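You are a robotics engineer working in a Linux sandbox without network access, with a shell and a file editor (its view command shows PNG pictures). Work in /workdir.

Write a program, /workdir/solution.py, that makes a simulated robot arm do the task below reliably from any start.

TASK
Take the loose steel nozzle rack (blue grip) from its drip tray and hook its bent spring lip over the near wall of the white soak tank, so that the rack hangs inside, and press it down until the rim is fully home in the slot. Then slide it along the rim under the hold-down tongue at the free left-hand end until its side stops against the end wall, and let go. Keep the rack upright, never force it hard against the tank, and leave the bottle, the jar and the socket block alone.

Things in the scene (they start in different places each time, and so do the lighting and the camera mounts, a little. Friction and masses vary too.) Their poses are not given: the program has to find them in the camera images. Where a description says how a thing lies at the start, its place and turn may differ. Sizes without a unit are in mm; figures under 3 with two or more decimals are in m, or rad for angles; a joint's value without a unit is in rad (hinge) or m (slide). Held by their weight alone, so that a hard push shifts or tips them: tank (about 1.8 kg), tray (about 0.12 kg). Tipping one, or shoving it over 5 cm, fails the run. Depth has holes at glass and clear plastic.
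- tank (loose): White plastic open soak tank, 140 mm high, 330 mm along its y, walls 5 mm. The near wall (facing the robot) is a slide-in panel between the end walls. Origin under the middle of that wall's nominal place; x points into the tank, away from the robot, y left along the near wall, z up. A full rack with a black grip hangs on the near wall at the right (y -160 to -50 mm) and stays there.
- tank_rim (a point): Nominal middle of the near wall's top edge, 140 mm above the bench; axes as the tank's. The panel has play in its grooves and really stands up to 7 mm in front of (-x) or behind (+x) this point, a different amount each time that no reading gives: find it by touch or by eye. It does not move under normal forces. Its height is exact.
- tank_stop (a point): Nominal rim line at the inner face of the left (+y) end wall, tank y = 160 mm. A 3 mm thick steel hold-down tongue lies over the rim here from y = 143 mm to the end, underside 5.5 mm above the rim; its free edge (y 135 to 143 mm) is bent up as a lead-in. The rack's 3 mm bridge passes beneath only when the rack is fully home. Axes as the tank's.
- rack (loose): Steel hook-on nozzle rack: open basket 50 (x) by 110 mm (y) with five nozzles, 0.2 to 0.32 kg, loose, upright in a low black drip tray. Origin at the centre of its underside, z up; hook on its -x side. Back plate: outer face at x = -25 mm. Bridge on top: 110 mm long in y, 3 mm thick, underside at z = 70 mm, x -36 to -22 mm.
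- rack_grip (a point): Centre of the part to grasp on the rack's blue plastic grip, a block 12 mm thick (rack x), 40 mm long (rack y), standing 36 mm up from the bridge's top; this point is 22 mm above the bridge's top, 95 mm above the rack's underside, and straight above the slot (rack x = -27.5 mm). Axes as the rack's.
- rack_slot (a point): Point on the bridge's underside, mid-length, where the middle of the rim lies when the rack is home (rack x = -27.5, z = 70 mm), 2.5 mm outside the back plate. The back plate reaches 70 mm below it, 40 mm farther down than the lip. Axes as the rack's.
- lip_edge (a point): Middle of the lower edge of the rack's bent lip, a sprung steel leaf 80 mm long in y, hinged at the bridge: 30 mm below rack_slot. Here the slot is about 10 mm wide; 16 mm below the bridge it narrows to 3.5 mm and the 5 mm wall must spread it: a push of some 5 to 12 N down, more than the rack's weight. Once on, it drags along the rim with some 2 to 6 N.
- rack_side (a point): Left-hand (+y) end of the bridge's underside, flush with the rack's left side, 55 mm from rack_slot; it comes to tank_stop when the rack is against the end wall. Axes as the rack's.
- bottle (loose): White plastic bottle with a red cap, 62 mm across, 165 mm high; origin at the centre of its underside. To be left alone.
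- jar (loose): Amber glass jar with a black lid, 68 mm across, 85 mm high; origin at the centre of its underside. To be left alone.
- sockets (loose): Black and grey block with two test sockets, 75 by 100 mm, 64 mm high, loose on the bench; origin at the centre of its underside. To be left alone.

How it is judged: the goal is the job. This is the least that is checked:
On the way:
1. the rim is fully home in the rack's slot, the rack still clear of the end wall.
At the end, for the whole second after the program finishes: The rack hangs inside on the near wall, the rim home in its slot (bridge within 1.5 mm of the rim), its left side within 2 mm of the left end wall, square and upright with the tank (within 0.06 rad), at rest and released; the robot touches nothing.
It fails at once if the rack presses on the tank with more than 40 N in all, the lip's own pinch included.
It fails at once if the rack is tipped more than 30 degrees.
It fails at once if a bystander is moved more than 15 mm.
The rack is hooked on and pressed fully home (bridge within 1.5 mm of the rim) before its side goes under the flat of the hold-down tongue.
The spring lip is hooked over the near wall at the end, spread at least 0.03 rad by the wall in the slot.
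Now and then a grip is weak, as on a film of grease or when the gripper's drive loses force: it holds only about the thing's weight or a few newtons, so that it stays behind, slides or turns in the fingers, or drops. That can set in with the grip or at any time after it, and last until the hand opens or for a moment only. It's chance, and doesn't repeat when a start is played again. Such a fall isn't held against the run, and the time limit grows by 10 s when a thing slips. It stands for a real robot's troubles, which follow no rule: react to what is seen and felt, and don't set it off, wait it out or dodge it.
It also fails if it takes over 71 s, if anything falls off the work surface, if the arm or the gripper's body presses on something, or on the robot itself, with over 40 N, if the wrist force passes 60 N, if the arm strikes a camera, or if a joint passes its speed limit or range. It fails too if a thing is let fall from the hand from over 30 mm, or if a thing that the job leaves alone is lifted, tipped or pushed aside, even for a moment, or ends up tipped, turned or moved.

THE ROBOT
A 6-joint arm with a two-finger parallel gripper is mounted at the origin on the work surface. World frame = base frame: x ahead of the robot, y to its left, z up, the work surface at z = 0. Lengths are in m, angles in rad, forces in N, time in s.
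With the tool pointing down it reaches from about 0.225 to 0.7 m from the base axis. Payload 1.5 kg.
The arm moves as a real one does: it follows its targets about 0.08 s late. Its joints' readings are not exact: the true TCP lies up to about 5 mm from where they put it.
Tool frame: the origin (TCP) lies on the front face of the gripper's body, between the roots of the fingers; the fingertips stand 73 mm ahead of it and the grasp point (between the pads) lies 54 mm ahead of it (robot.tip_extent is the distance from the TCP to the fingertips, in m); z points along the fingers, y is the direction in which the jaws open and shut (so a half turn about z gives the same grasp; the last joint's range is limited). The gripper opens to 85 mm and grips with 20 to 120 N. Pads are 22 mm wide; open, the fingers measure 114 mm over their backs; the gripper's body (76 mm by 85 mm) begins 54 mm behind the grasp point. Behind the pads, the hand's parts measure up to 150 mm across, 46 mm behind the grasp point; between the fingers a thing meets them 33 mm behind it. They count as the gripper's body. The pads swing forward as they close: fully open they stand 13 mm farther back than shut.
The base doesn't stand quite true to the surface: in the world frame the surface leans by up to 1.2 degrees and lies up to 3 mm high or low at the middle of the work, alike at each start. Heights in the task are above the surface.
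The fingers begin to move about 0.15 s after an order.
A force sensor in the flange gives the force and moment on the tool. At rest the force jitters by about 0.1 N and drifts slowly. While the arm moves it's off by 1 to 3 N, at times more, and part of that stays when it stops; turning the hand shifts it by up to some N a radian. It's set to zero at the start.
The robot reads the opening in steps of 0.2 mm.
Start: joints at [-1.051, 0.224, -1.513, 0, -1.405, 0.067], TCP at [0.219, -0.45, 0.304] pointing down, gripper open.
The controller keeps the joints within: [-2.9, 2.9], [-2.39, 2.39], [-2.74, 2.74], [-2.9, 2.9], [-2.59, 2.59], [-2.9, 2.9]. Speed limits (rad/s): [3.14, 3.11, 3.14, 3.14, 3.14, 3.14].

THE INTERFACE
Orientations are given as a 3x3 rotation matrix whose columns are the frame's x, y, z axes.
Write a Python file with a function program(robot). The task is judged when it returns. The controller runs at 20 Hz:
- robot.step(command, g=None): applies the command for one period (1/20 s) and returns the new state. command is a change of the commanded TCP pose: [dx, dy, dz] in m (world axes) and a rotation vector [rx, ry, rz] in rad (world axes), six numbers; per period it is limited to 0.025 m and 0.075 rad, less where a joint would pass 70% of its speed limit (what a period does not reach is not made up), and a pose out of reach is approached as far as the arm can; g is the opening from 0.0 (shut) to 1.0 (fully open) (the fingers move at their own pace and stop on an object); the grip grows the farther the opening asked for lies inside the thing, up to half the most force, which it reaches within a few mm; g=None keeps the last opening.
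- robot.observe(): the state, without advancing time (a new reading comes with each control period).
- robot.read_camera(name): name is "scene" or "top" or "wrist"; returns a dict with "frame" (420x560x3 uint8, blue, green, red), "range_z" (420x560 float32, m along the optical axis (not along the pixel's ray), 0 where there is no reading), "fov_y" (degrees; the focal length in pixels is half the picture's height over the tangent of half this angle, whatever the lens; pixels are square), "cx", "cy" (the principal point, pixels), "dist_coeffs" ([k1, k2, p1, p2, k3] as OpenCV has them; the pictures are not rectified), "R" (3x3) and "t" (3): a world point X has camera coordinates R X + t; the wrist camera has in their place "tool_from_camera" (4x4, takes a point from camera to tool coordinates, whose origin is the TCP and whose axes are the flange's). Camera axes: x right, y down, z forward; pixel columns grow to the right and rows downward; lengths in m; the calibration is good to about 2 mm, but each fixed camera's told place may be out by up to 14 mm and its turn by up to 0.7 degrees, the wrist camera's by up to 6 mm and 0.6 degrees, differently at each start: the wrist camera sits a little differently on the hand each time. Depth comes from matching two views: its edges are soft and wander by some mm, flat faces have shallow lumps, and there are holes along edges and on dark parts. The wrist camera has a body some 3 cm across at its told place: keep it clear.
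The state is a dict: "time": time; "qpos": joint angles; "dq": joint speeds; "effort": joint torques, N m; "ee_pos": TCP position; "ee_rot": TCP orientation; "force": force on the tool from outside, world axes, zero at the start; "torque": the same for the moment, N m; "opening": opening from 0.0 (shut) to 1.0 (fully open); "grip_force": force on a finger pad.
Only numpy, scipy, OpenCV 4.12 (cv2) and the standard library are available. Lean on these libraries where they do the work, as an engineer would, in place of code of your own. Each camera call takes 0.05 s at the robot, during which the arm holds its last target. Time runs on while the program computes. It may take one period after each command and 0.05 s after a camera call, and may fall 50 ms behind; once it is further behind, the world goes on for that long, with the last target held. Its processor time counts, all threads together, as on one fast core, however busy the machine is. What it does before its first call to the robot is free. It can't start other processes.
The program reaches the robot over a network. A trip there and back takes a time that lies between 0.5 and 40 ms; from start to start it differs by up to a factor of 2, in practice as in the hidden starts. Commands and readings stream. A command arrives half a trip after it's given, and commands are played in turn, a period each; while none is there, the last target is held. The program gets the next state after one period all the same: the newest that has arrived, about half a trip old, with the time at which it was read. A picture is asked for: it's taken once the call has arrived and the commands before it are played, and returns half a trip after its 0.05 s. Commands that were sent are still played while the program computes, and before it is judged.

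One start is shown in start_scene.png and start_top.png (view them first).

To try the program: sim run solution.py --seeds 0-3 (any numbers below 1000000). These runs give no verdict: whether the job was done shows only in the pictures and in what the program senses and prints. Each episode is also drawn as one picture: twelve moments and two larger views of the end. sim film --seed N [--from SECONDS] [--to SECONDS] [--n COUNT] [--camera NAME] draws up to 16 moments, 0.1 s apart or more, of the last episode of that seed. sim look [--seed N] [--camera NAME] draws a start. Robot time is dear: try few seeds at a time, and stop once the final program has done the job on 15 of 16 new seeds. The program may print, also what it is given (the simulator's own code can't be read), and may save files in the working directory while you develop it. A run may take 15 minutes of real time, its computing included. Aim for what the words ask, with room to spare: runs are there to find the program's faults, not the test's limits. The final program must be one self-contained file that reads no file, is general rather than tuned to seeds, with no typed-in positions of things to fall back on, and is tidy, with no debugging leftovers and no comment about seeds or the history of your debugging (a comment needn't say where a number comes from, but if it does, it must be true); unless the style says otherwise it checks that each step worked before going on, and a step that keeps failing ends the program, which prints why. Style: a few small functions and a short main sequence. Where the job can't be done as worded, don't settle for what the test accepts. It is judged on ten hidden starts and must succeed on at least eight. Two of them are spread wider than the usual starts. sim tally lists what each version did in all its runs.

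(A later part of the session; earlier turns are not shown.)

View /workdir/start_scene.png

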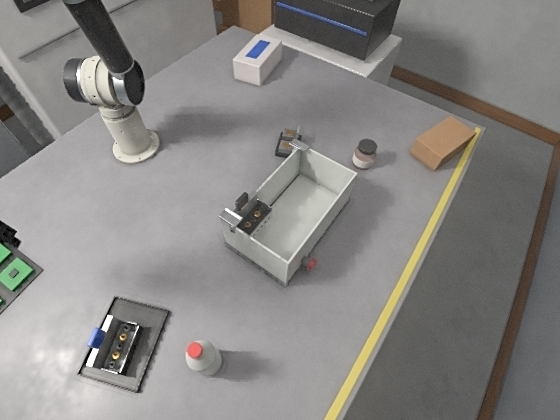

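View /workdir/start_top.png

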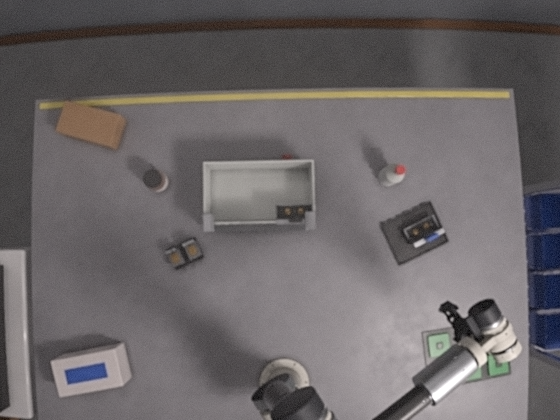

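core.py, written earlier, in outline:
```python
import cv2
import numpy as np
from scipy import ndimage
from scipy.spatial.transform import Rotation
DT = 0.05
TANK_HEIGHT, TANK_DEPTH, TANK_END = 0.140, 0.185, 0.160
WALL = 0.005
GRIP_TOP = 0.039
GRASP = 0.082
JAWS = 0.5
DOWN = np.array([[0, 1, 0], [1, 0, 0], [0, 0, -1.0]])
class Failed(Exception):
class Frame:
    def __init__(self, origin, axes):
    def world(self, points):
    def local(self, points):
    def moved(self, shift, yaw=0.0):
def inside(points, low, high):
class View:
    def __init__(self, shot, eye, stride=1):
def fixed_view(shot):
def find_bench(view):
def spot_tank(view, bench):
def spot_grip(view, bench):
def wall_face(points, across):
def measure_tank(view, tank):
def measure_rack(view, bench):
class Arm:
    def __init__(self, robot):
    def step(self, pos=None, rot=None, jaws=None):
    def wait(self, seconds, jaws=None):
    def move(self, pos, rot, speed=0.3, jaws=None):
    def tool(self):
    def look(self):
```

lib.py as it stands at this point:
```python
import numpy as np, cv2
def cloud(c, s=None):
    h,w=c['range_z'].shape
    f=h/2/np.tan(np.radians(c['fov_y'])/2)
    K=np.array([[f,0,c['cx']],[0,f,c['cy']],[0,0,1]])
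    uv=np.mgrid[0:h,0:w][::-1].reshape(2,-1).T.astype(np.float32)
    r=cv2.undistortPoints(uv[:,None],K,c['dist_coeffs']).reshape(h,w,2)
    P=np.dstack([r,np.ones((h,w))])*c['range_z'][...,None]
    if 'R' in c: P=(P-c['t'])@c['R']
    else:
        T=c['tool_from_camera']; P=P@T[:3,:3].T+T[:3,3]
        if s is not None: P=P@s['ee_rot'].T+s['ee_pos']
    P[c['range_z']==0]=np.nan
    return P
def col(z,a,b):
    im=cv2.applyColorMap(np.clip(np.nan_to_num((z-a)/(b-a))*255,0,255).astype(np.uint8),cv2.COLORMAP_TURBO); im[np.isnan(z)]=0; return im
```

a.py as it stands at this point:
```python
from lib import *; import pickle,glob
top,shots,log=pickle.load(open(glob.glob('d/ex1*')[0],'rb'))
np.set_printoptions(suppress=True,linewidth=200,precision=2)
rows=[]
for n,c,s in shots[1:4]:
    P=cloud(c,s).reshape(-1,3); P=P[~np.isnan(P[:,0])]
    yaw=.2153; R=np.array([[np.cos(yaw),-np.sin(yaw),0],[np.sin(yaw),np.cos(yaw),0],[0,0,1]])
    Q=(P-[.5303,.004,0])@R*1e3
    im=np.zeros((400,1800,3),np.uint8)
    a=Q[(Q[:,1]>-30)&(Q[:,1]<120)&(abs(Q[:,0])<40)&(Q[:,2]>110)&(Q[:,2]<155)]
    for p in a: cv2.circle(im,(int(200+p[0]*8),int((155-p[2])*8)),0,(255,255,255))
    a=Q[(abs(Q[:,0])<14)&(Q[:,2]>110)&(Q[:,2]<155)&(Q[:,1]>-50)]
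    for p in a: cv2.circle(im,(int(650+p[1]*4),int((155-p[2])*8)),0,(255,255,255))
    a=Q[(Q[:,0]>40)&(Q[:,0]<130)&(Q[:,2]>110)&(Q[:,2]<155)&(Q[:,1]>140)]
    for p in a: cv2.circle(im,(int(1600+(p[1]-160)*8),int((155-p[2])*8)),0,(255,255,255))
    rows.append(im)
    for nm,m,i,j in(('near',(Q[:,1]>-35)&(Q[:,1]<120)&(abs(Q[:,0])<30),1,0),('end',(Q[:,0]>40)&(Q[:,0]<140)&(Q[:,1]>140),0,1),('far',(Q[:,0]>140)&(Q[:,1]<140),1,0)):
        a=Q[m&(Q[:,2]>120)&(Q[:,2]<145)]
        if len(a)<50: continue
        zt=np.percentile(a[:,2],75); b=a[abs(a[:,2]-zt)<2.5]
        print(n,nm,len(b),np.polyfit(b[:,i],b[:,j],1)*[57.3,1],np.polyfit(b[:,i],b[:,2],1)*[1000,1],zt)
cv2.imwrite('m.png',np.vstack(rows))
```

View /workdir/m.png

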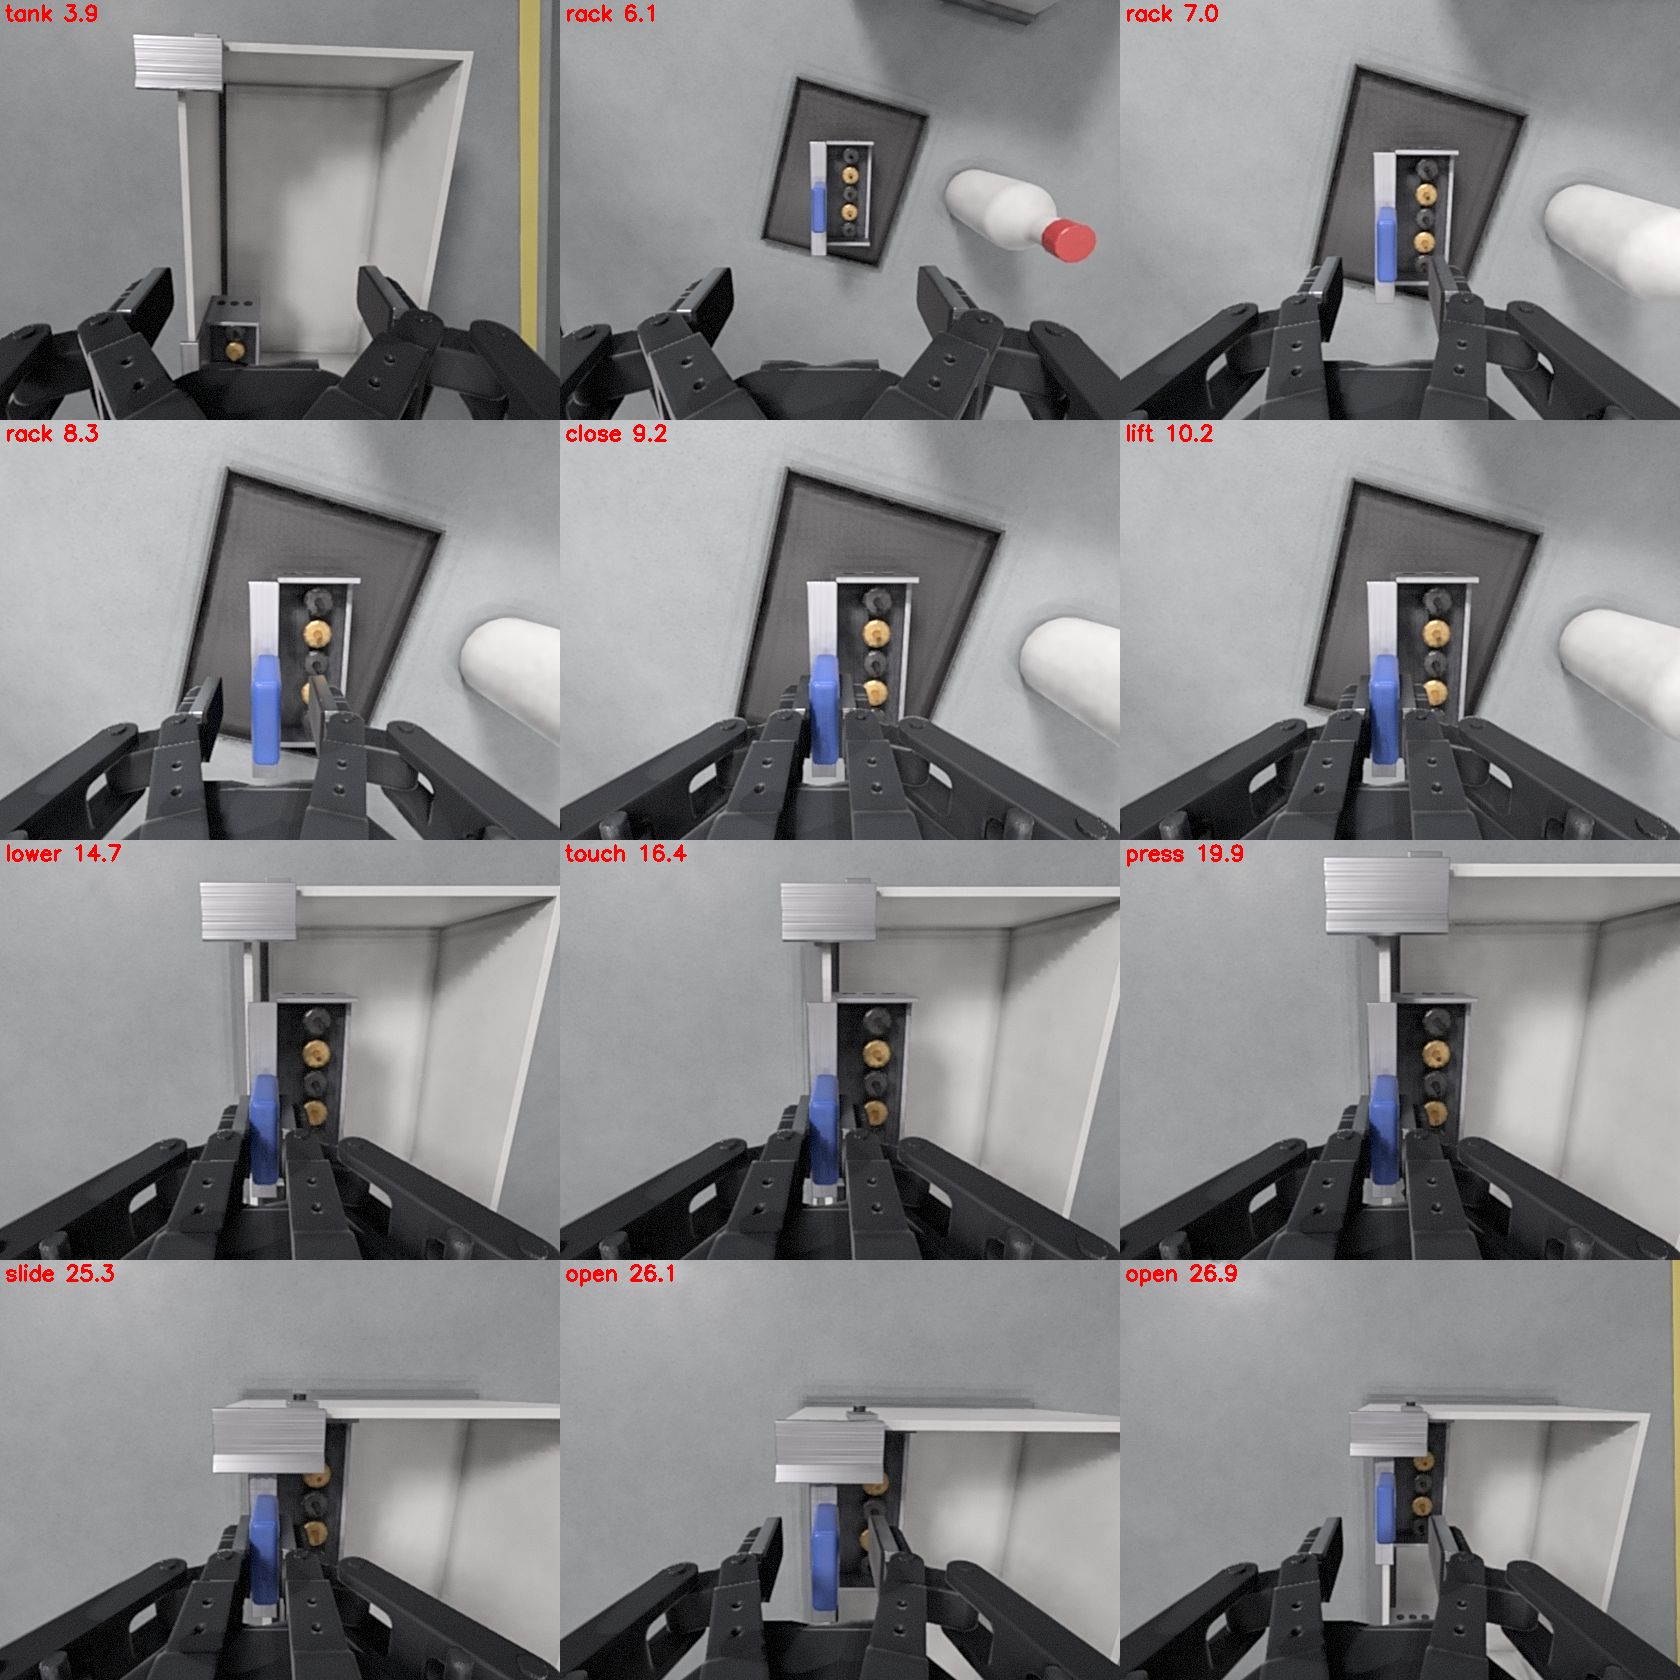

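```bash
cd /workdir; cat > a.py <<'E'
from core import *; import pickle,glob,sys
from lib import col
np.set_printoptions(suppress=True,linewidth=200,precision=1,floatmode='fixed')
log,shots,(o,A),e=pickle.load(open(sys.argv[1],'rb')); T=Frame(o,A)
def wv(c,s):
    m=c['tool_from_camera']; return View(c,Frame(s['ee_rot']@(m[:3,3]+e)+s['ee_pos'],s['ee_rot']@m[:3,:3]))
rows=[]
for t,c,s in [shots[0]]+shots[-5:]:
    v=wv(c,s); Q=T.local(v.points)*1e3
    im=np.zeros((300,1800,3),np.uint8)
    for x0,x1,off in((-4,2,0),(22,48,900)):
        m=(Q[:,0]>x0)&(Q[:,0]<x1)&(Q[:,1]>0)
        if off: m=(Q[:,0]>32)&(Q[:,0]<60)&(Q[:,1]>0)
        for p,b in zip(Q[m],v.blue[m]): cv2.circle(im,(int(off+p[1]*5),int((50-p[2] if not off else 5-p[2])*5)),0,(255,128,0) if b>.15 else (255,255,255))
        for y in(135,160,165): cv2.line(im,(off+y*5,0),(off+y*5,20),(0,0,255))
    cv2.line(im,(0,250),(30,250),(0,0,255));cv2.line(im,(0,299),(1800,299),(0,90,0))
    rows.append(im)
cv2.imwrite('m.png',np.vstack(rows))
E
python3 a.py d/ex2_603.pkl
```

View /workdir/m.png

View /workdir/pics/film_6_0.png

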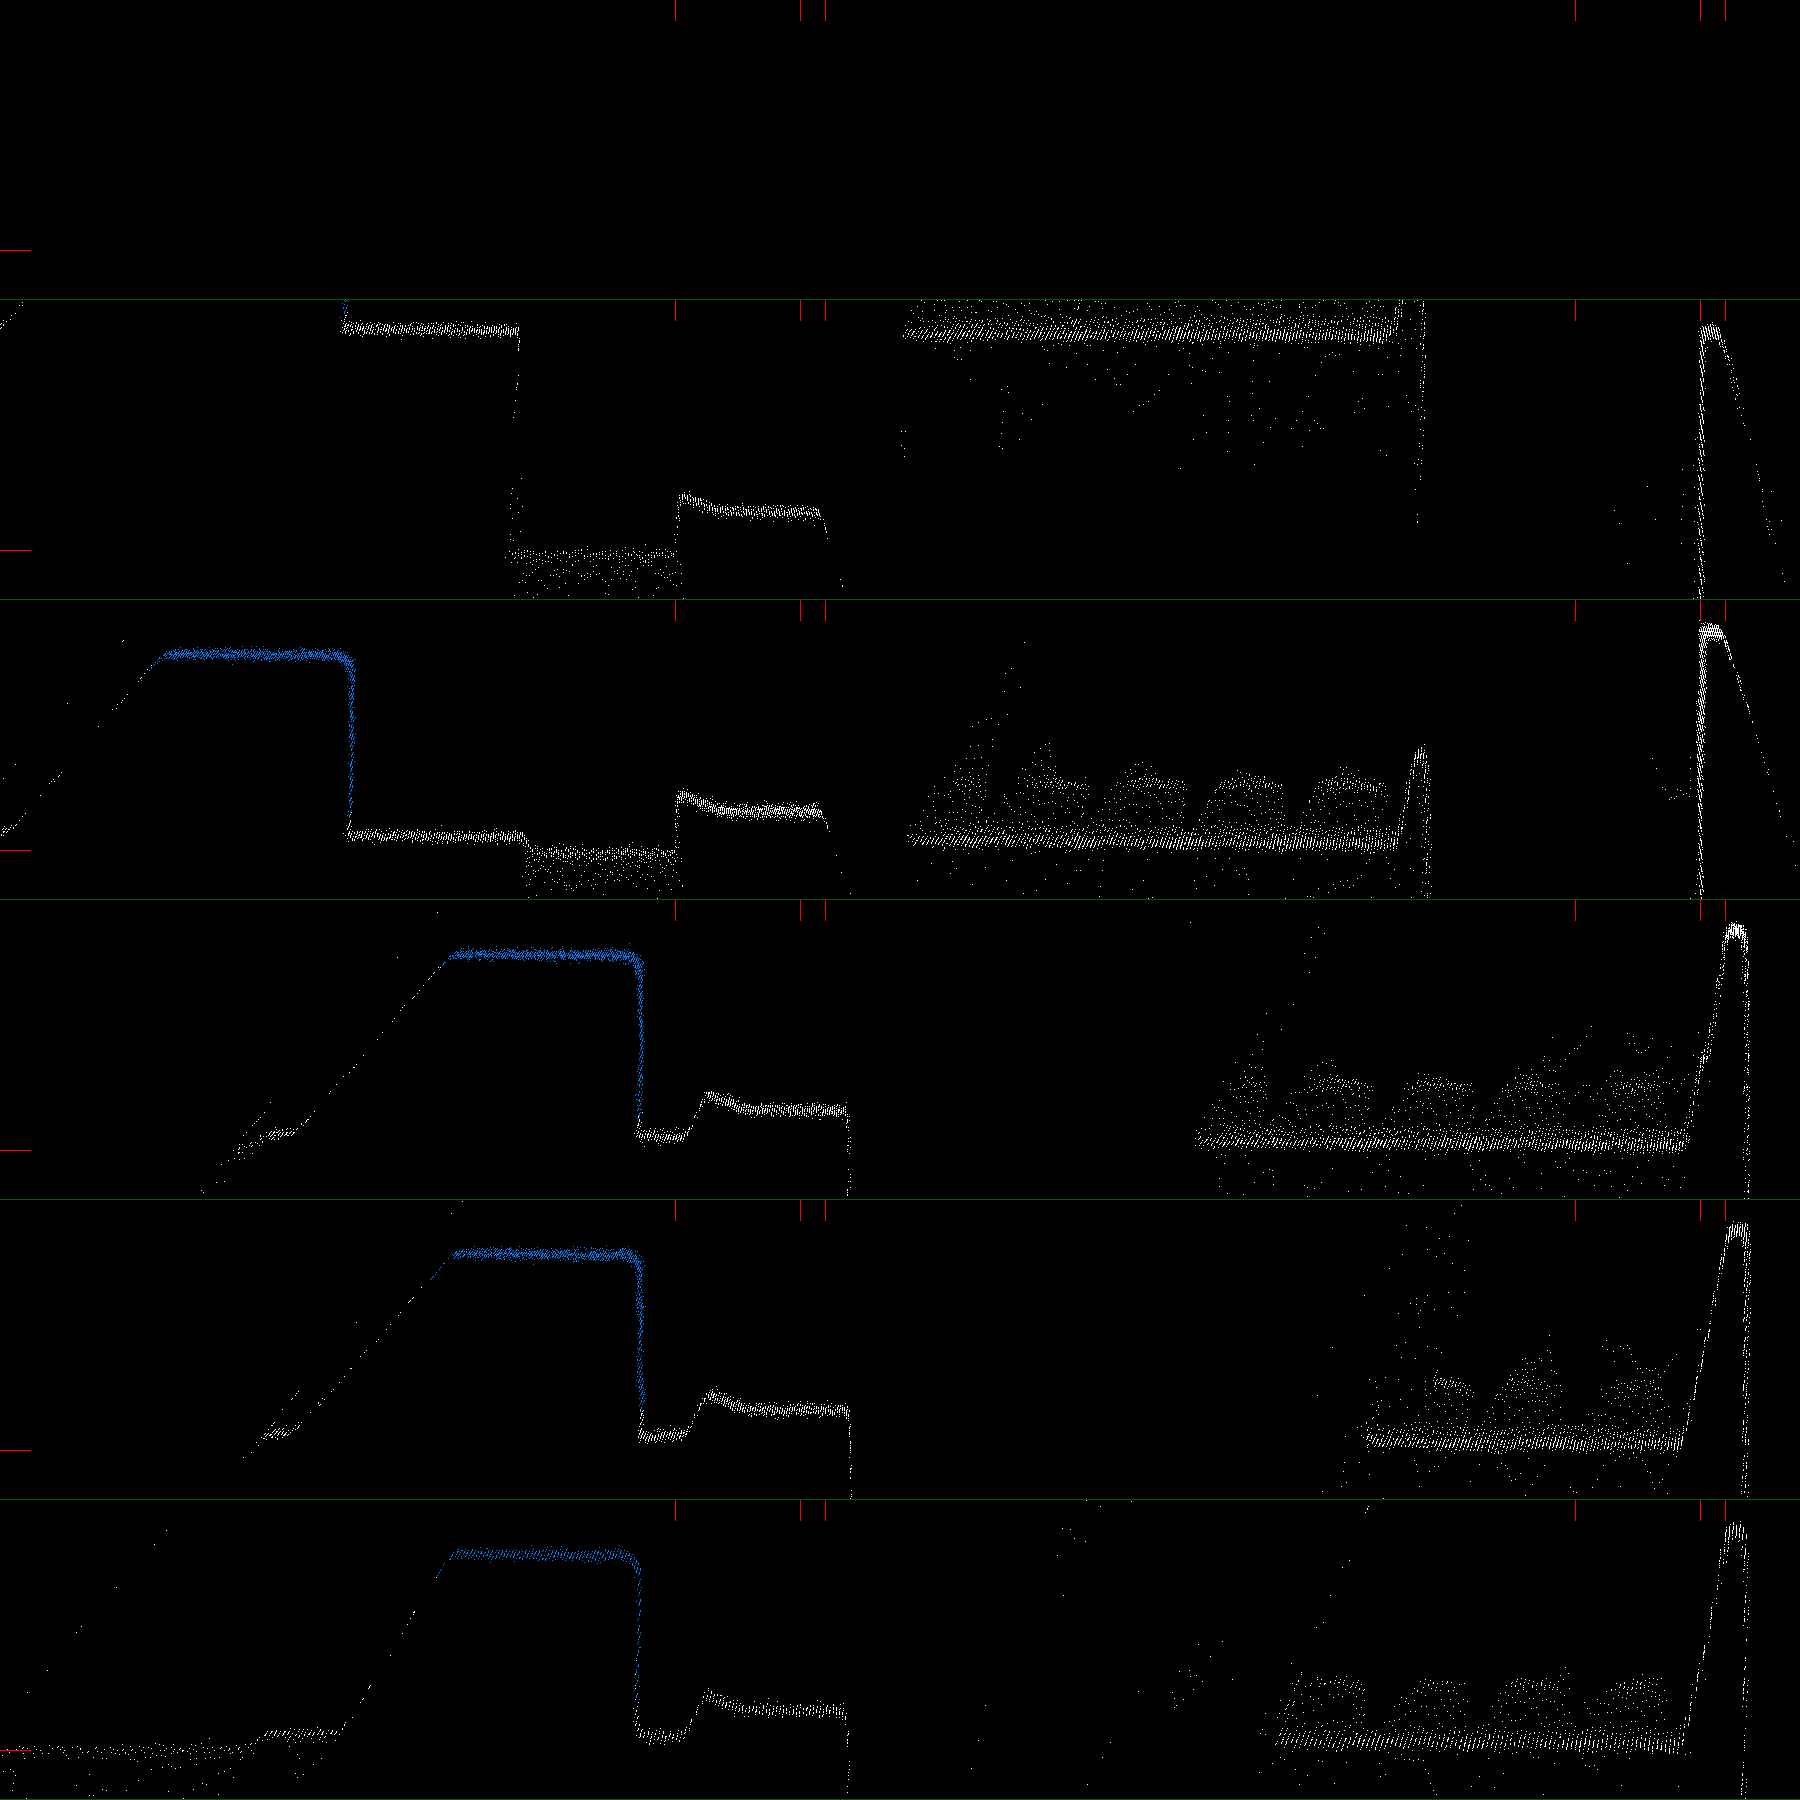

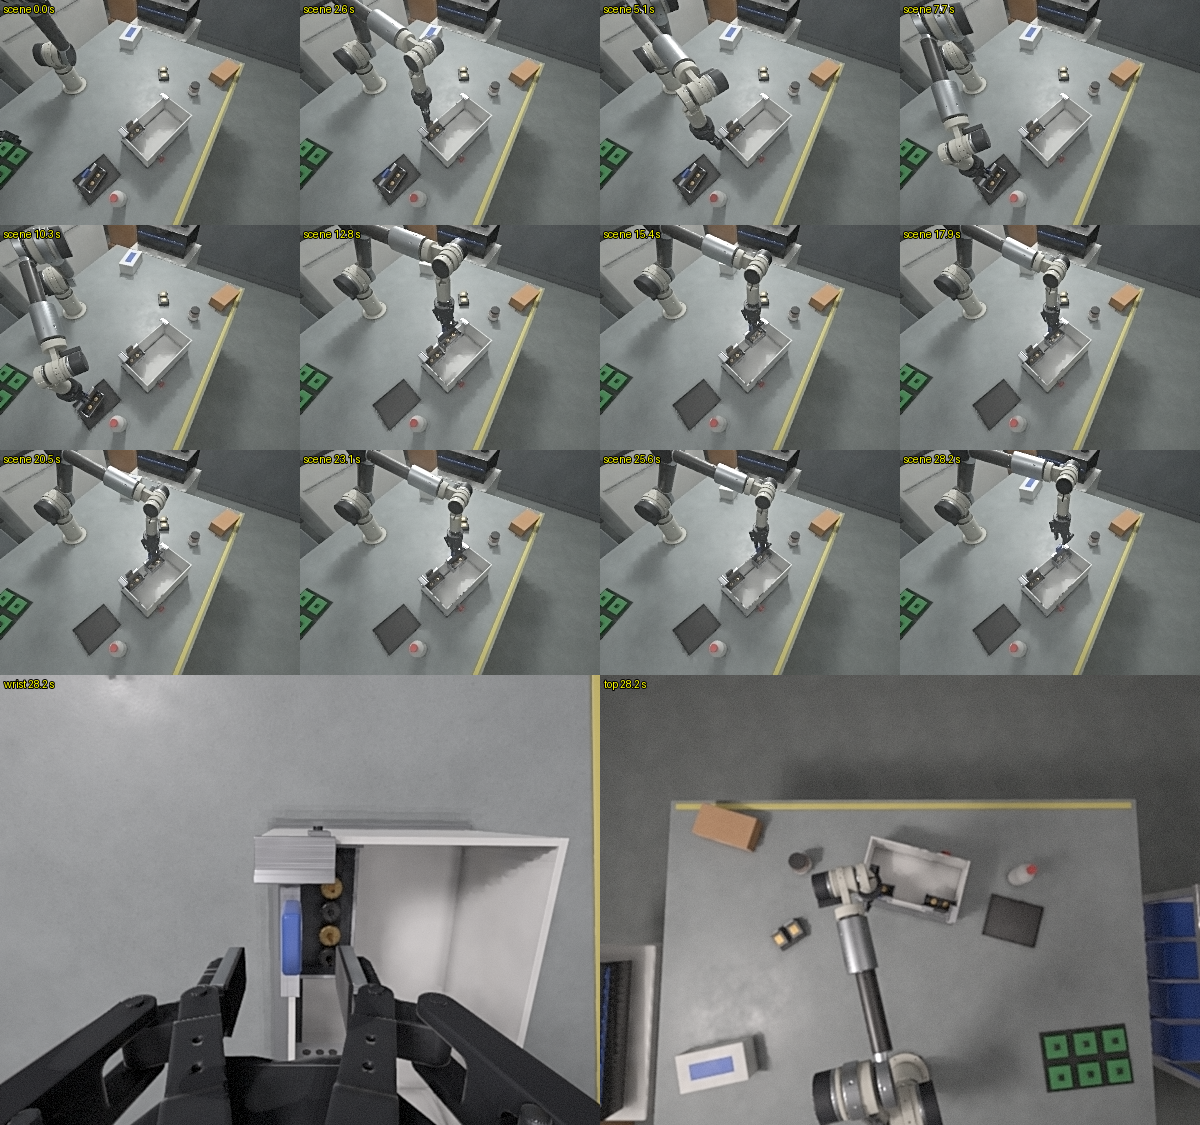

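```bash
cd /workdir; cat > solution.py <<'E'
"""Hook the nozzle rack over the soak tank's near wall and slide it to the left end wall.

Poses are 4x4 matrices. `tank` sits on the middle of the near wall's rim, `rack` at the rack's
slot, and the hand's pose at the TCP; all three have x into the tank, y along the rim and z up.
"""
import cv2
import numpy as np
from numpy.linalg import inv, norm
from scipy import ndimage
from scipy.spatial.transform import Rotation

DT = 0.05
TANK_HEIGHT, TANK_DEPTH, TANK_END, WALL = 0.140, 0.185, 0.160, 0.005
RACK_HALF, GRIP_HALF = 0.055, 0.020
GRIP_TOP, BRIDGE_TOP = 0.039, 0.003     # above the slot
GRASP, HOVER = 0.082, 0.135             # TCP above the slot
CARRY = 0.125                           # slot above the rim: clears the other rack and the bottle
HOOK_Y = 0.050                          # between the other rack and the tongue
RACK_WEIGHT = 2.5
AJAR = 0.5                              # jaw opening around the grip
WRIST_RANGE = 2.85
ATTEMPTS = 5
FREE = np.nan                           # marks an axis that is not force controlled
TOOL_FROM_HAND = np.array([[0, 1, 0, 0], [1, 0, 0, 0], [0, 0, -1, 0], [0, 0, 0, 1.0]])


class Failed(Exception):
    """A step went wrong; the job is taken up again from wherever the rack then is."""


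# ---------------------------------------------------------------- geometry

def rigid(rotation, position):
    return np.vstack([np.c_[rotation, position], [0, 0, 0, 1]])


def pose(x=0.0, y=0.0, z=0.0, turn=(0, 0, 0)):
    return rigid(Rotation.from_rotvec(turn).as_matrix(), [x, y, z])


def turn_of(frame):
    return Rotation.from_matrix(frame[:3, :3]).as_rotvec()


def apply(frame, points):
    return points @ frame[:3, :3].T + frame[:3, 3]


def inside(points, low, high):
    return points[np.all((points > low) & (points < high), axis=1)]


def fit_face(points, along, across, what):
    """Slope and offset of the dominant face among the points, seen edge-on."""
    s, d = points[:, along], points[:, across]
    keep = np.ones(len(s), bool)
    for tolerance in (None, 0.008, 0.004, 0.002, 0.0012, 0.0012):
        if keep.sum() < 25:
            raise Failed(f"cannot see {what}")
        fit = np.polyfit(s[keep], d[keep], 1) if tolerance else np.array([0, np.median(d)])
        keep = abs(np.polyval(fit, s) - d) < (tolerance or 0.008)
    return fit


# ---------------------------------------------------------------- vision

class View:
    """A picture as world points; `blob` numbers the blue patch each point lies in (0: none)."""

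    def __init__(self, shot, camera, stride=1):
        focal = len(shot["frame"]) / 2 / np.tan(np.radians(shot["fov_y"]) / 2)
        matrix = np.array([[focal, 0, shot["cx"]], [0, focal, shot["cy"]], [0, 0, 1]])
        depth = shot["range_z"][::stride, ::stride]
        v, u = np.nonzero(depth > 0)
        pixels = np.float32(np.c_[u, v] * stride)[:, None]
        rays = cv2.undistortPoints(pixels, matrix, shot["dist_coeffs"])[:, 0]
        self.points = apply(camera, np.c_[rays, np.ones(len(u))] * depth[v, u, None])
        b, _, r = cv2.split(np.float32(cv2.blur(shot["frame"], (3, 3))[::stride, ::stride]))
        blue = (b - r) / (b + r + 40)
        blue -= np.median(blue)
        self.blob = ndimage.label(blue > (0.06 if "R" in shot else 0.12))[0][v, u]

    def within(self, frame, low, high, blue=False):
        """The points inside a box of `frame`, in that frame."""
        return inside(apply(inv(frame), self.points[self.blob > 0] if blue else self.points), low, high)


def find_bench(view):
    """The work surface, which leans a little in the world frame."""
    points = view.within(pose(), [0.1, -0.6, -0.04], [0.8, 0.6, 0.04])[::7]
    design, keep = np.c_[points[:, :2], np.ones(len(points))], slice(None)
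    for tolerance in (0.015, 0.008, 0.005, 0.005):
        fit = np.linalg.lstsq(design[keep], points[keep, 2], rcond=None)[0]
        keep = abs(design @ fit - points[:, 2]) < tolerance
    return pose(z=fit[2], turn=(fit[1], -fit[0], 0))


def spot_tank(view, bench):
    """Rough tank pose: the best match of its outline to a map of what stands rim high."""
    cell, corner = 0.005, np.array([0.1, -0.6])
    points = view.within(bench, [*corner, 0.095], [1.0, 0.6, 0.165])
    grid = np.zeros((181, 241), np.float32)
    grid[tuple(((points[:, :2] - corner) / cell).astype(int).T)] = 1
    grid = cv2.GaussianBlur(grid, None, 1.2)
    matches = []
    for yaw in range(-50, 51, 2):
        box = cv2.boxPoints(((40, 40), (2 * TANK_END / cell, TANK_DEPTH / cell), -yaw))
        outline = cv2.polylines(np.zeros((81, 81), np.float32), [np.int32(box.round())], True, 1)
        _, score, _, (col, row) = cv2.minMaxLoc(cv2.filter2D(grid, -1, outline / outline.sum()))
        matches.append((score, np.radians(yaw), row, col))
    score, yaw, row, col = max(matches)
    if score < 0.2:
        raise Failed("cannot find the tank")
    centre = corner + (np.array([row, col]) + 0.5) * cell
    return bench @ pose(*centre, TANK_HEIGHT, (0, 0, yaw)) @ pose(x=-TANK_DEPTH / 2)


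def spot_grip(view, bench):
    """Rough place on the bench of the largest grip-sized blue patch within reach, or None."""
    blue, labels = apply(inv(bench), view.points[view.blob > 0]), view.blob[view.blob > 0]
    for label in np.argsort(-np.bincount(labels, minlength=1))[:20]:
        patch = blue[labels == label]
        if len(patch) < 12:
            break
        x, y, z = np.median(patch, axis=0)
        size = norm(np.subtract(*np.percentile(patch[:, :2], [90, 10], axis=0)))
        if x > 0.2 and np.hypot(x, y) < 0.78 and 0.015 < z < 0.22 and size < 0.07:
            return bench @ pose(x, y)
    return None


def measure_tank(view, tank):
    """Refine the tank pose from the inner faces of the near and left walls, and the rim."""
    for reach, right, left in ((0.045, -0.005, 0.09), (0.01, -0.035, 0.125)):
        near = view.within(tank, [-reach, right, -0.06], [reach, left, -0.018])
        slope, offset = fit_face(near, 1, 0, "the near wall")
        tank = tank @ pose(x=offset - WALL / 2, turn=(0, 0, -np.arctan(slope)))
        end = view.within(tank, [0.03, TANK_END - reach, -0.06], [0.13, TANK_END + reach, -0.018])
        tank = tank @ pose(y=np.polyval(fit_face(end, 0, 1, "the end wall"), 0.05) - TANK_END)
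    rim = view.within(tank, [-0.0015, -0.03, -0.03], [0.0015, 0.125, 0.03])
    slope, offset = fit_face(rim, 1, 2, "the rim")
    return tank @ pose(z=offset, turn=(np.arctan(slope), 0, 0))


def measure_rack(view, rack, reach=0.06):
    """Refine the rack pose from the top and left end of its grip and the top of its bridge."""
    for _ in range(2):
        blue = view.within(rack, [-reach, -reach, GRIP_TOP - reach], [reach, reach, GRIP_TOP + reach], True)
        fit = fit_face(blue, 1, 2, "the rack's grip")
        top = blue[abs(np.polyval(fit, blue[:, 1]) - blue[:, 2]) < 0.002]
        x, y = cv2.minAreaRect(np.float32(top[:, :2]))[0]
        rack = rack @ pose(x, y, np.polyval(fit, y), (np.arctan(fit[0]), 0, 0)) @ pose(z=-GRIP_TOP)
        bar = view.within(rack, [-0.035, -0.05, BRIDGE_TOP - 0.002], [0.035, 0.05, BRIDGE_TOP + 0.002])
        top = view.within(rack, [-0.02, -0.025, GRIP_TOP - 0.002], [0.02, 0.025, GRIP_TOP + 0.002], True)
        dx, dy = cv2.fitLine(np.float32(np.r_[bar, top][:, :2]), cv2.DIST_HUBER, 0, 1e-3, 1e-3)[:2, 0]
        rack = rack @ pose(turn=(0, 0, np.arctan(-dx / dy)))
    bar = view.within(rack, [-0.006, -0.05, BRIDGE_TOP - 0.002], [0.003, 0.05, BRIDGE_TOP + 0.002])
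    top = view.within(rack, [-0.004, -0.016, GRIP_TOP - 0.002], [0.004, 0.016, GRIP_TOP + 0.002], True)
    slope, offset = fit_face(np.r_[bar - [0, 0, BRIDGE_TOP], top - [0, 0, GRIP_TOP]], 1, 2, "the rack's top")
    rack = rack @ pose(z=offset, turn=(np.arctan(slope), 0, 0))
    end = view.within(rack, [-0.004, 0.014, 0.010], [0.004, 0.028, 0.032], True)
    return rack @ pose(y=np.median(end[:, 1]) - GRIP_HALF) if len(end) > 15 else rack


def track_tank(view, tank):
    """Follow the tank along the rim, by the top of its end wall, should it get dragged."""
    top = view.within(tank, [0.04, TANK_END - 0.015, -0.002], [0.10, TANK_END + 0.025, 0.004])
    y = np.polyval(fit_face(top, 0, 1, "the end wall"), 0.05) if len(top) < 25 else np.median(top[:, 1])
    return tank @ pose(y=y - TANK_END - WALL / 2)


def seating(tank, rack):
    """The rack's distance from the end wall, and the height of its bridge's higher end."""
    ends = apply(inv(tank) @ rack, np.array([[0, RACK_HALF, 0], [0, -RACK_HALF, 0]]))
    return TANK_END - ends[0, 1], ends[:, 2].max()


def is_hooked(tank, rack):
    x, y, z = (inv(tank) @ rack)[:3, 3]
    return abs(x) < 0.012 and abs(y) < TANK_END and -0.01 < z < 0.028


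# ---------------------------------------------------------------- the arm

class Arm:
    def __init__(self, robot):
        self.robot, self.state = robot, robot.observe()
        self.target = self.hand()
        self.camera_shift = np.zeros(3)
        self.tare = np.zeros(3)         # force reading of the empty hand
        self.hold = None                # pose of the held rack in the hand

    def hand(self):
        return rigid(self.state["ee_rot"], self.state["ee_pos"]) @ TOOL_FROM_HAND

    def force(self, frame):
        return (self.state["force"] - self.tare) @ frame[:3, :3]

    def slot(self, frame):
        """Where the held rack's slot is in `frame`."""
        return (inv(frame) @ self.hand() @ self.hold)[:3, 3]

    def step(self, target, jaws=None):
        command = np.r_[target[:3, 3] - self.target[:3, 3], turn_of(target @ inv(self.target))]
        self.state, self.target = self.robot.step(command, jaws), target
        if self.hold is not None and self.state["opening"] < 0.06:
            raise Failed("the rack slipped out of the fingers")

    def wait(self, seconds, jaws=None):
        """Stand still; returns the settled force reading."""
        forces = []
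        for _ in range(round(seconds / DT)):
            self.step(self.target, jaws)
            forces.append(self.state["force"])
        return np.mean(forces[-3:], axis=0)

    def move(self, goal, speed=0.3, jaws=None, limit=25.0):
        """Smooth straight move, given up if the force changes by more than `limit`."""
        start, end = (np.r_[frame[:3, 3], turn_of(frame)] for frame in (self.target, goal))
        seconds = 0.25 + max(norm((end - start)[:3]) / speed, norm((end - start)[3:]) / 0.9)
        before = self.state["force"]
        for share in (1 - np.cos(np.linspace(0, np.pi, int(seconds / DT) + 2)[1:])) / 2:
            between = start + share * (end - start)
            self.step(pose(*between[:3], between[3:]), jaws)
            if norm(self.state["force"] - before) > limit:
                self.step(self.hand())
                raise Failed("bumped into something")

    def carry(self, rack, speed, limit=25.0):
        self.move(rack @ inv(self.hold), speed, limit=limit)

    def feel(self, frame, velocity, wanted, seconds, until=lambda: False):
        """Creep along the axes of `frame`, yielding toward the wanted forces; True if `until` came."""
        for _ in range(round(seconds / DT)):
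            if until():
                return True
            give = np.clip(0.001 * np.nan_to_num(self.force(frame) - wanted), -0.006, 0.006)
            self.step(pose(*frame[:3, :3] @ (velocity + give) * DT) @ self.target)
        return False

    def look(self, name="wrist"):
        shot = self.robot.read_camera(name)
        self.state = self.robot.observe()
        if name != "wrist":
            return View(shot, inv(rigid(shot["R"], shot["t"])))
        mount = pose(*self.camera_shift) @ TOOL_FROM_HAND @ shot["tool_from_camera"]
        return View(shot, self.hand() @ mount, stride=2)

    def calibrate_camera(self):
        """Find how the wrist camera sits on the hand from where it sees the open pads."""
        view, corners = self.look(), []
        points = view.within(self.hand(), [-0.06, -0.02, -0.07], [0.06, 0.02, -0.012])
        for side in (-1, 1):
            pad = points * [side, 1, 1]
            x = np.median(inside(pad, [0.03, -0.008, -0.05], [0.06, 0.002, -0.03])[:, 0])
            y = np.median(inside(pad, [x + 0.002, -1, -0.05], [x + 0.006, 1, -0.03])[:, 1])
            z = np.percentile(inside(pad, [x - 0.001, y - 0.018, -1], [x + 0.001, y - 0.003, 0])[:, 2], 97)
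            corners.append([side * x, y, z])
        self.camera_shift = [0, 0.011, -0.023] - np.mean(corners, axis=0)


# ---------------------------------------------------------------- the steps of the job

def survey_tank(arm, tank):
    arm.move(tank @ pose(0.045, 0.04, 0.13), jaws=1.0)
    arm.wait(0.3)
    return measure_tank(arm.look(), tank)


def over(arm, rack, level, height):
    """Upright hand pose above the rack, turned with it as far as the last joint allows."""
    x, y, z = (inv(level) @ rack @ pose(z=0.025))[:3, 3]
    limit = np.arctan2(rack[1, 3], rack[0, 3]) - np.pi / 2 + WRIST_RANGE - turn_of(level)[2]
    return level @ pose(x, y, z - 0.025 + height, (0, 0, min(turn_of(inv(level) @ rack)[2], limit)))


def locate_rack(arm, bench, place):
    """Measure the rack from above its rough place, then again from just over its grip."""
    arm.move(place @ pose(z=0.29), jaws=1.0)
    arm.wait(0.3)
    rack = measure_rack(arm.look(), place @ pose(z=0.08), reach=0.09)
    arm.move(over(arm, rack, bench, HOVER), jaws=AJAR)
    arm.wait(0.3)
    return measure_rack(arm.look(), rack)


def search_rack(arm, bench):
    for name in ("wrist", "top", "scene"):
        place = spot_grip(arm.look(name), bench)
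        if place is not None:
            return place
    raise Failed("cannot find the rack's blue grip")


def see_hold(arm, view):
    """The rack's pose in the hand; the pads keep it centred and square between them."""
    seen = inv(arm.hand()) @ measure_rack(view, arm.hand() @ arm.hold)
    return pose(0, *seen[1:3, 3], (turn_of(seen)[0], 0, 0))


def has_slipped(arm, view):
    """Update the rack's pose in the hand if it has moved there."""
    hold = see_hold(arm, view)
    change = inv(arm.hold) @ hold
    slipped = norm(change[:3, 3]) > 0.0025 or norm(turn_of(change)) > 0.035
    if slipped:
        arm.hold = hold
    return slipped


def grasp(arm, rack, level):
    arm.move(over(arm, rack, level, GRASP), 0.1, limit=12.0)
    arm.tare = arm.wait(0.3)
    arm.wait(0.6, jaws=0.0)
    if not 0.09 < arm.state["opening"] < 0.2:
        raise Failed("the fingers did not close on the grip")
    arm.hold = pose(z=-GRASP)
    arm.hold = see_hold(arm, arm.look())


def lift(arm, tank):
    """Raise the rack to carrying height; if it slides in the fingers, set it back down."""
    rest = arm.target @ arm.hold
    for rise, speed in ((0.02, 0.08), (CARRY - arm.slot(tank)[2], 0.2)):
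        arm.carry(pose(z=rise) @ rest, speed)
        arm.wait(0.1)
        if has_slipped(arm, arm.look()):
            arm.carry(rest, 0.15, limit=12.0)
            raise Failed("the rack slid in the fingers while being lifted")


def hook(arm, tank):
    """Lower the rack into the tank, lay its back plate on the wall and put the lip over the rim."""
    arm.carry(tank @ pose(0.02, HOOK_Y, CARRY), 0.25)
    has_slipped(arm, arm.look())
    arm.carry(tank @ pose(0.009, HOOK_Y, 0.042), 0.12, limit=12.0)
    arm.tare = arm.wait(0.35) + [0, 0, RACK_WEIGHT]
    if has_slipped(arm, arm.look()):
        arm.carry(tank @ pose(0.009, HOOK_Y, 0.042), 0.1)
    if not arm.feel(tank, [-0.01, 0, 0], FREE, 1.8, lambda: arm.force(tank)[0] > 2.0):
        raise Failed("did not feel the near wall")
    arm.feel(tank, [0, 0, -0.02], [1.0, FREE, FREE], 1.5,
             lambda: arm.slot(tank)[2] < 0.024 or arm.force(tank)[2] > 8.0)
    if arm.slot(tank)[2] > 0.026:
        raise Failed("the lip did not go over the rim")


def inspect(arm, tank):
    """Look at the held rack on the rim; returns the tank's pose, the end gap and the height."""
    view = arm.look()
    if has_slipped(arm, view):
        raise Failed("the rack slid in the fingers on the rim")
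    tank = track_tank(view, tank)
    return (tank, *seating(tank, arm.hand() @ see_hold(arm, view)))


def press_home(arm, tank):
    """Spread the lip, then creep down until the bridge is felt, and seen, to sit on the rim."""
    for push in (7.0, 11.0):
        arm.feel(tank, [0, 0, -0.018], [0, FREE, FREE], 2.5,
                 lambda: arm.slot(tank)[2] < 0.005 or arm.force(tank)[2] > 17.0)
        arm.feel(tank, [0, 0, -0.004], [0, FREE, FREE], 3.0,
                 lambda: arm.slot(tank)[2] < -0.004 or arm.force(tank)[2] > push)
        tank, _, height = inspect(arm, tank)
        if height < 0.0012:
            return tank
    raise Failed(f"the bridge stays {height * 1000:.1f} mm above the rim")


def slide(arm, tank):
    """Slide the rack under the tongue, bearing lightly on the rim, until it meets the end wall."""
    start, light = tank, [0, FREE, 0]
    arm.feel(tank, [0, 0, 0], light, 0.5)
    for _ in range(40):
        tank, gap, _ = inspect(arm, tank)
        drag = -arm.force(tank)[1]
        if gap < 0.001:
            return tank
        if drag > 16.0 or norm(tank[:3, 3] - start[:3, 3]) > 0.025:
            break
        if gap > 0.009:
            arm.feel(tank, [0, 0.02, 0], light, 0.25)
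        else:
            beyond = arm.slot(tank)[1] + gap + 0.002
            arm.feel(tank, [0, 0.008, 0], light, 2.5,
                     lambda: arm.slot(tank)[1] > beyond or -arm.force(tank)[1] > max(drag, 5.0) + 3.0)
    raise Failed(f"the rack stuck {gap * 1000:.1f} mm from the end wall")


def release(arm):
    """Take the strain off the arm, open the fingers and rise clear of the grip."""
    arm.hold = None
    arm.move(arm.hand(), limit=np.inf)
    arm.wait(0.45, jaws=AJAR)
    arm.move(pose(z=HOVER - GRASP) @ arm.target, 0.12, limit=np.inf)
    arm.wait(0.25)


def check_result(arm, tank):
    view = arm.look()
    tank, rack = track_tank(view, tank), measure_rack(view, arm.hand() @ pose(z=-HOVER))
    gap, height = seating(tank, rack)
    skew = norm(turn_of(inv(tank) @ rack))
    report = f"{gap * 1000:.1f} mm from the end wall, {height * 1000:.1f} mm above the rim, {skew:.3f} rad askew"
    if not is_hooked(tank, rack) or gap > 0.0015 or height > 0.0013 or skew > 0.05:
        raise Failed("the released rack is " + report)
    print("Done: the rack hangs " + report)


def program(robot):
    arm = Arm(robot)
    arm.calibrate_camera()
    overview = arm.look("top")
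    bench = find_bench(overview)
    tank = survey_tank(arm, spot_tank(overview, bench))
    place = spot_grip(overview, bench)
    for attempt in range(ATTEMPTS):
        try:
            rack = locate_rack(arm, bench, search_rack(arm, bench) if attempt or place is None else place)
            hooked = is_hooked(tank, rack)
            grasp(arm, rack, tank if hooked else bench)
            if not hooked:
                lift(arm, tank)
                hook(arm, tank)
            tank = press_home(arm, tank)
            tank = slide(arm, tank)
            release(arm)
            return check_result(arm, tank)
        except Failed as error:
            print(f"Attempt {attempt + 1}: {error}")
            release(arm)
    print("Giving up: the job keeps failing")
E
cat > harness.txt <<'E'

import pickle as _pk, sys as _sys
_program = program
class _Rec:
    def __init__(s, r): s.r, s.log, s.shots, s.ev, s.tag, s.cmd = r, [], [], [], '', None; s.weak=None; s.g=1.
    def observe(s): return s.r.observe()
    def step(s, c, g=None):
        if g is not None: s.g = g
        gg = _inject(s, g)
        st = s.r.step(c, gg); s.log.append((s.tag, s.arm.target.copy(), s.arm.tare.copy(), st)); return st
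    def read_camera(s, n):
        c = s.r.read_camera(n); s.shots.append((s.tag, n, c, s.r.observe())); return c
def _inject(s, g): return g
def program(robot):
    R = _Rec(robot); G = globals(); np.set_printoptions(suppress=True, precision=1, linewidth=200)
    A = Arm.__init__
    def init(a, r): A(a, r); R.arm = a
    Arm.__init__ = init
    def wrap(n):
        f = G[n]
        def w(*a, **k):
            old = R.tag
            if n not in ('inspect', 'see_hold', 'seating'): R.tag = n; R.t0 = R.arm.state['time']
            try: out = f(*a, **k)
            finally: R.tag = old
            R.ev.append((n, R.arm.state['time'], out)); return out
        G[n] = w
    for n in 'survey_tank locate_rack grasp lift hook press_home slide release check_result inspect see_hold seating'.split(): wrap(n)
    try: _program(R)
    finally:
        tk = [e[2] for e in R.ev if e[0] == 'survey_tank']; key = '%04d' % (int(abs(tk[0][0, 3]) * 1e6) % 10000 if tk else 0)
        if tk:
            T = tk[0]; rk = [e[2] for e in R.ev if e[0] == 'locate_rack']
            print('key', key, 'cam', R.arm.camera_shift * 1e3, 'tank', T[:3, 3] * 1e3, np.degrees(turn_of(T)), 'rack', *[(r[:3, 3] * 1e3, np.degrees(turn_of(r))) for r in rk[:1]])
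            for tag in ('grasp', 'hook', 'press_home', 'slide'):
                F = np.array([(s['force'] - t) @ T[:3, :3] for g, _, t, s in R.log if g == tag])
                if len(F) and tag != 'grasp': F = F[-45:] if tag == 'hook' else F; print(' ', tag, 'min', F.min(0), 'med', np.median(F, 0), 'max', F.max(0), end='')
            ins = [e[2] for e in R.ev if e[0] == 'inspect']
            if ins: print('\n  gap', np.array([i[1] for i in ins]) * 1e3, '\n  hgt', np.array([i[2] for i in ins]) * 1e3, 'tank moved', (inv(T) @ ins[-1][0])[1, 3].round(4) * 1e3)
        _pk.dump((R.log, R.shots[-40:], R.ev, R.arm.camera_shift), open('/workdir/d/r_%s.pkl' % key, 'wb'))
E
cat > go.sh <<'E'
cat solution.py harness.txt ${2:-/dev/null} > dbg.py; sim run dbg.py --seeds $1 | grep -v '^  printed'
E
cat > show.py <<'E'
from solution import *; import pickle,sys
np.set_printoptions(suppress=True,linewidth=200,precision=1,floatmode='fixed')
log,shots,ev,e=pickle.load(open('d/r_%s.pkl'%sys.argv[1],'rb')); tags=sys.argv[2].split(','); k=int(sys.argv[3]) if len(sys.argv)>3 else 1
T=[x[2] for x in ev if x[0]=='survey_tank'][0]; A=T[:3,:3]
t0,t1=(map(float,sys.argv[4:6]) if len(sys.argv)>4 else (0,99))
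out=[]
for t,P,f0,s in log[::k]:
    H=inv(T)@rigid(s['ee_rot'],s['ee_pos'])@TOOL_FROM_HAND
    if (t in tags or tags==['all']) and t0<s['time']<t1: out.append((s['time'],'%s %s %s r%s F%s %.1f %.1f'%(t[:6],(inv(T)@P@pose(z=-GRASP))[:3,3]*1e3,(H@pose(z=-GRASP))[:3,3]*1e3,np.degrees(turn_of(H)),(s['force']-f0)@A,s['opening']*85,s['grip_force'])))
for n,t,o in ev:
    if n=='see_hold' and t0<t<t1: out.append((t,'   HOLD %s %s'%(o[:3,3]*1e3,np.degrees(turn_of(o)))))
for t,l in sorted(out): print('%.2f'%t,l)
sh=[x for x in shots if t0<x[3]['time']<t1]
if len(sh)>12: sh=[sh[int(i)] for i in np.linspace(0,len(sh)-1,12)]
ims=[cv2.putText(c['frame'].copy(),'%s %.1f'%(t,s['time']),(5,20),0,.7,(0,0,255),2) for t,n,c,s in sh]
while len(ims)%3: ims.append(ims[0]*0)
if ims: cv2.imwrite('m.png',np.vstack([np.hstack(ims[i:i+3]) for i in range(0,len(ims),3)]))
E
sh go.sh 0-3
```

```text
seed 0: ran (32.75 s, 0.24 s of it while the program computed)
  peaks (forces smoothed over 0.04 s; joint_speed as a share of its limit): {'wrist_N': 8.44, 'joint_speed': 0.27}
    Attempt 1: the rack slid in the fingers while being lifted
    Done: the rack hangs 0.1 mm from the end wall, 0.2 mm above the rim, 0.024 rad askew
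    key 1510 cam [-2.6  3.6 -2.2] tank [581.5 -11.1 135.2] [ -1.3  -0.2 -13.7] rack (array([ 504. , -392.4,   73.8]), array([-0.9, -0.2,  0.2]))
      hook min [-0.8 -0.4 -4.2] med [ 1.5  0.2 -2.4] max [ 4.3  1.1 -0.5]  press_home min [-1.6 -0.7 -1.7] med [-0.  -0.   1.7] max [2.3 1.2 7.1]  slide min [-2.  -7.  -4.6] med [ 0.2 -4.9 -0.4] max [3.2 0.2 8.7]
      gap [55.4 55.5 55.3 54.8 50.  45.3 36.4 29.3 23.9 19.4 14.9  9.4  4.5 -0. ] 
      hgt [0.1 0.2 0.2 0.5 0.4 0.6 2.9 3.  2.4 1.7 1.2 0.6 0.4 0.6] tank moved 6.2
seed 1: ran (26.15 s, 0.24 s of it while the program computed)
  peaks (forces smoothed over 0.04 s; joint_speed as a share of its limit): {'wrist_N': 13.05, 'joint_speed': 0.3}
    Done: the rack hangs -0.0 mm from the end wall, 0.6 mm above the rim, 0.036 rad askew
    key 3713 cam [ 3.7  2.8 -1.2] tank [533.7 -13.3 135.6] [-1.4 -0.1 12.9] rack (array([407.2, 275.3,  61.8]), array([-1.5, -0.1, -3.4]))
      hook min [-1.1 -0.8 -4.5] med [ 1.5  0.3 -2.5] max [ 3.9  1.  -1.8]  press_home min [-2.8 -0.1 -2.9] med [-0.1  0.4  0.8] max [1.9 2.8 8.2]  slide min [-3.3 -5.5 -4.5] med [ 0.1 -3.5  0.1] max [ 4.4  3.1 13.9]
      gap [55.7 55.5 55.7 52.1 45.6 41.1 35.6 31.  26.1 21.7 16.1 11.6  6.9  0.1] 
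      hgt [0.2 0.1 0.1 1.6 2.5 1.6 0.4 0.3 0.4 0.4 0.4 0.5 0.5 0.5] tank moved 9.299999999999999
seed 2: ran (26.18 s, 0.29 s of it while the program computed)
  peaks (forces smoothed over 0.04 s; joint_speed as a share of its limit): {'wrist_N': 9.43, 'joint_speed': 0.26}
    Done: the rack hangs -0.8 mm from the end wall, 0.5 mm above the rim, 0.037 rad askew
    key 6898 cam [-1.2  4.5 -0.2] tank [496.9   9.  134.8] [ -1.1  -0.6 -12.2] rack (array([530.9, 403.6,  60.6]), array([-1.6, -0.6, -5.9]))
      hook min [-0.2 -0.4 -3.3] med [ 1.1  0.5 -2.4] max [ 3.8  1.2 -0.4]  press_home min [-3.1 -0.3 -1.6] med [-0.4  0.5  0.9] max [2.2 1.2 7.6]  slide min [-3.1 -6.1 -6.3] med [-0.2 -4.   0. ] max [3.4 1.3 9.4]
      gap [54.5 54.2 54.  50.4 43.8 38.7 33.4 28.1 23.6 18.2 13.6  9.7  5.  -0.8] 
      hgt [0.  0.1 0.1 1.2 2.  1.3 0.5 0.1 0.2 0.1 0.1 0.1 0.2 0.2] tank moved 6.4
seed 3: ran (27.15 s, 0.23 s of it while the program computed)
  peaks (forces smoothed over 0.04 s; joint_speed as a share of its limit): {'wrist_N': 16.91, 'joint_speed': 0.24}
    Done: the rack hangs -0.3 mm from the end wall, 0.4 mm above the rim, 0.009 rad askew
    key 2878 cam [-0.8 -0.4 -3.9] tank [572.9 -90.1 137.1] [-1.2 -0.2  2.3] rack (array([ 387.4, -446.1,   74.8]), array([-0.9, -0.3, -6. ]))
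      hook min [-0.7 -0.9 -4.3] med [ 1.3 -0.3 -2.4] max [ 4.9  0.5 -0.9]  press_home min [-3.5 -1.1 -2.4] med [ 0.2 -0.   1.9] max [ 1.   0.8 10.5]  slide min [-3.6 -7.7 -5.5] med [ 0.6 -4.5 -0.8] max [ 5.8  0.8 17.2]
      gap [55.3 55.3 55.  54.4 48.7 41.6 37.1 31.9 26.7 21.4 16.7 11.5  6.8 -0.7] 
      hgt [-0.4 -0.4 -0.4 -0.4  1.   3.5  3.6  3.5  3.   2.1  1.2  0.3 -0.2 -0.2] tank moved 8.5
seed 0 drawn, picture: /workdir/pics/film_10_0.png
seed 1 drawn, picture: /workdir/pics/film_10_1.png
seed 2 drawn, picture: /workdir/pics/film_10_2.png
seed 3 drawn, picture: /workdir/pics/film_10_3.png
4 run
```

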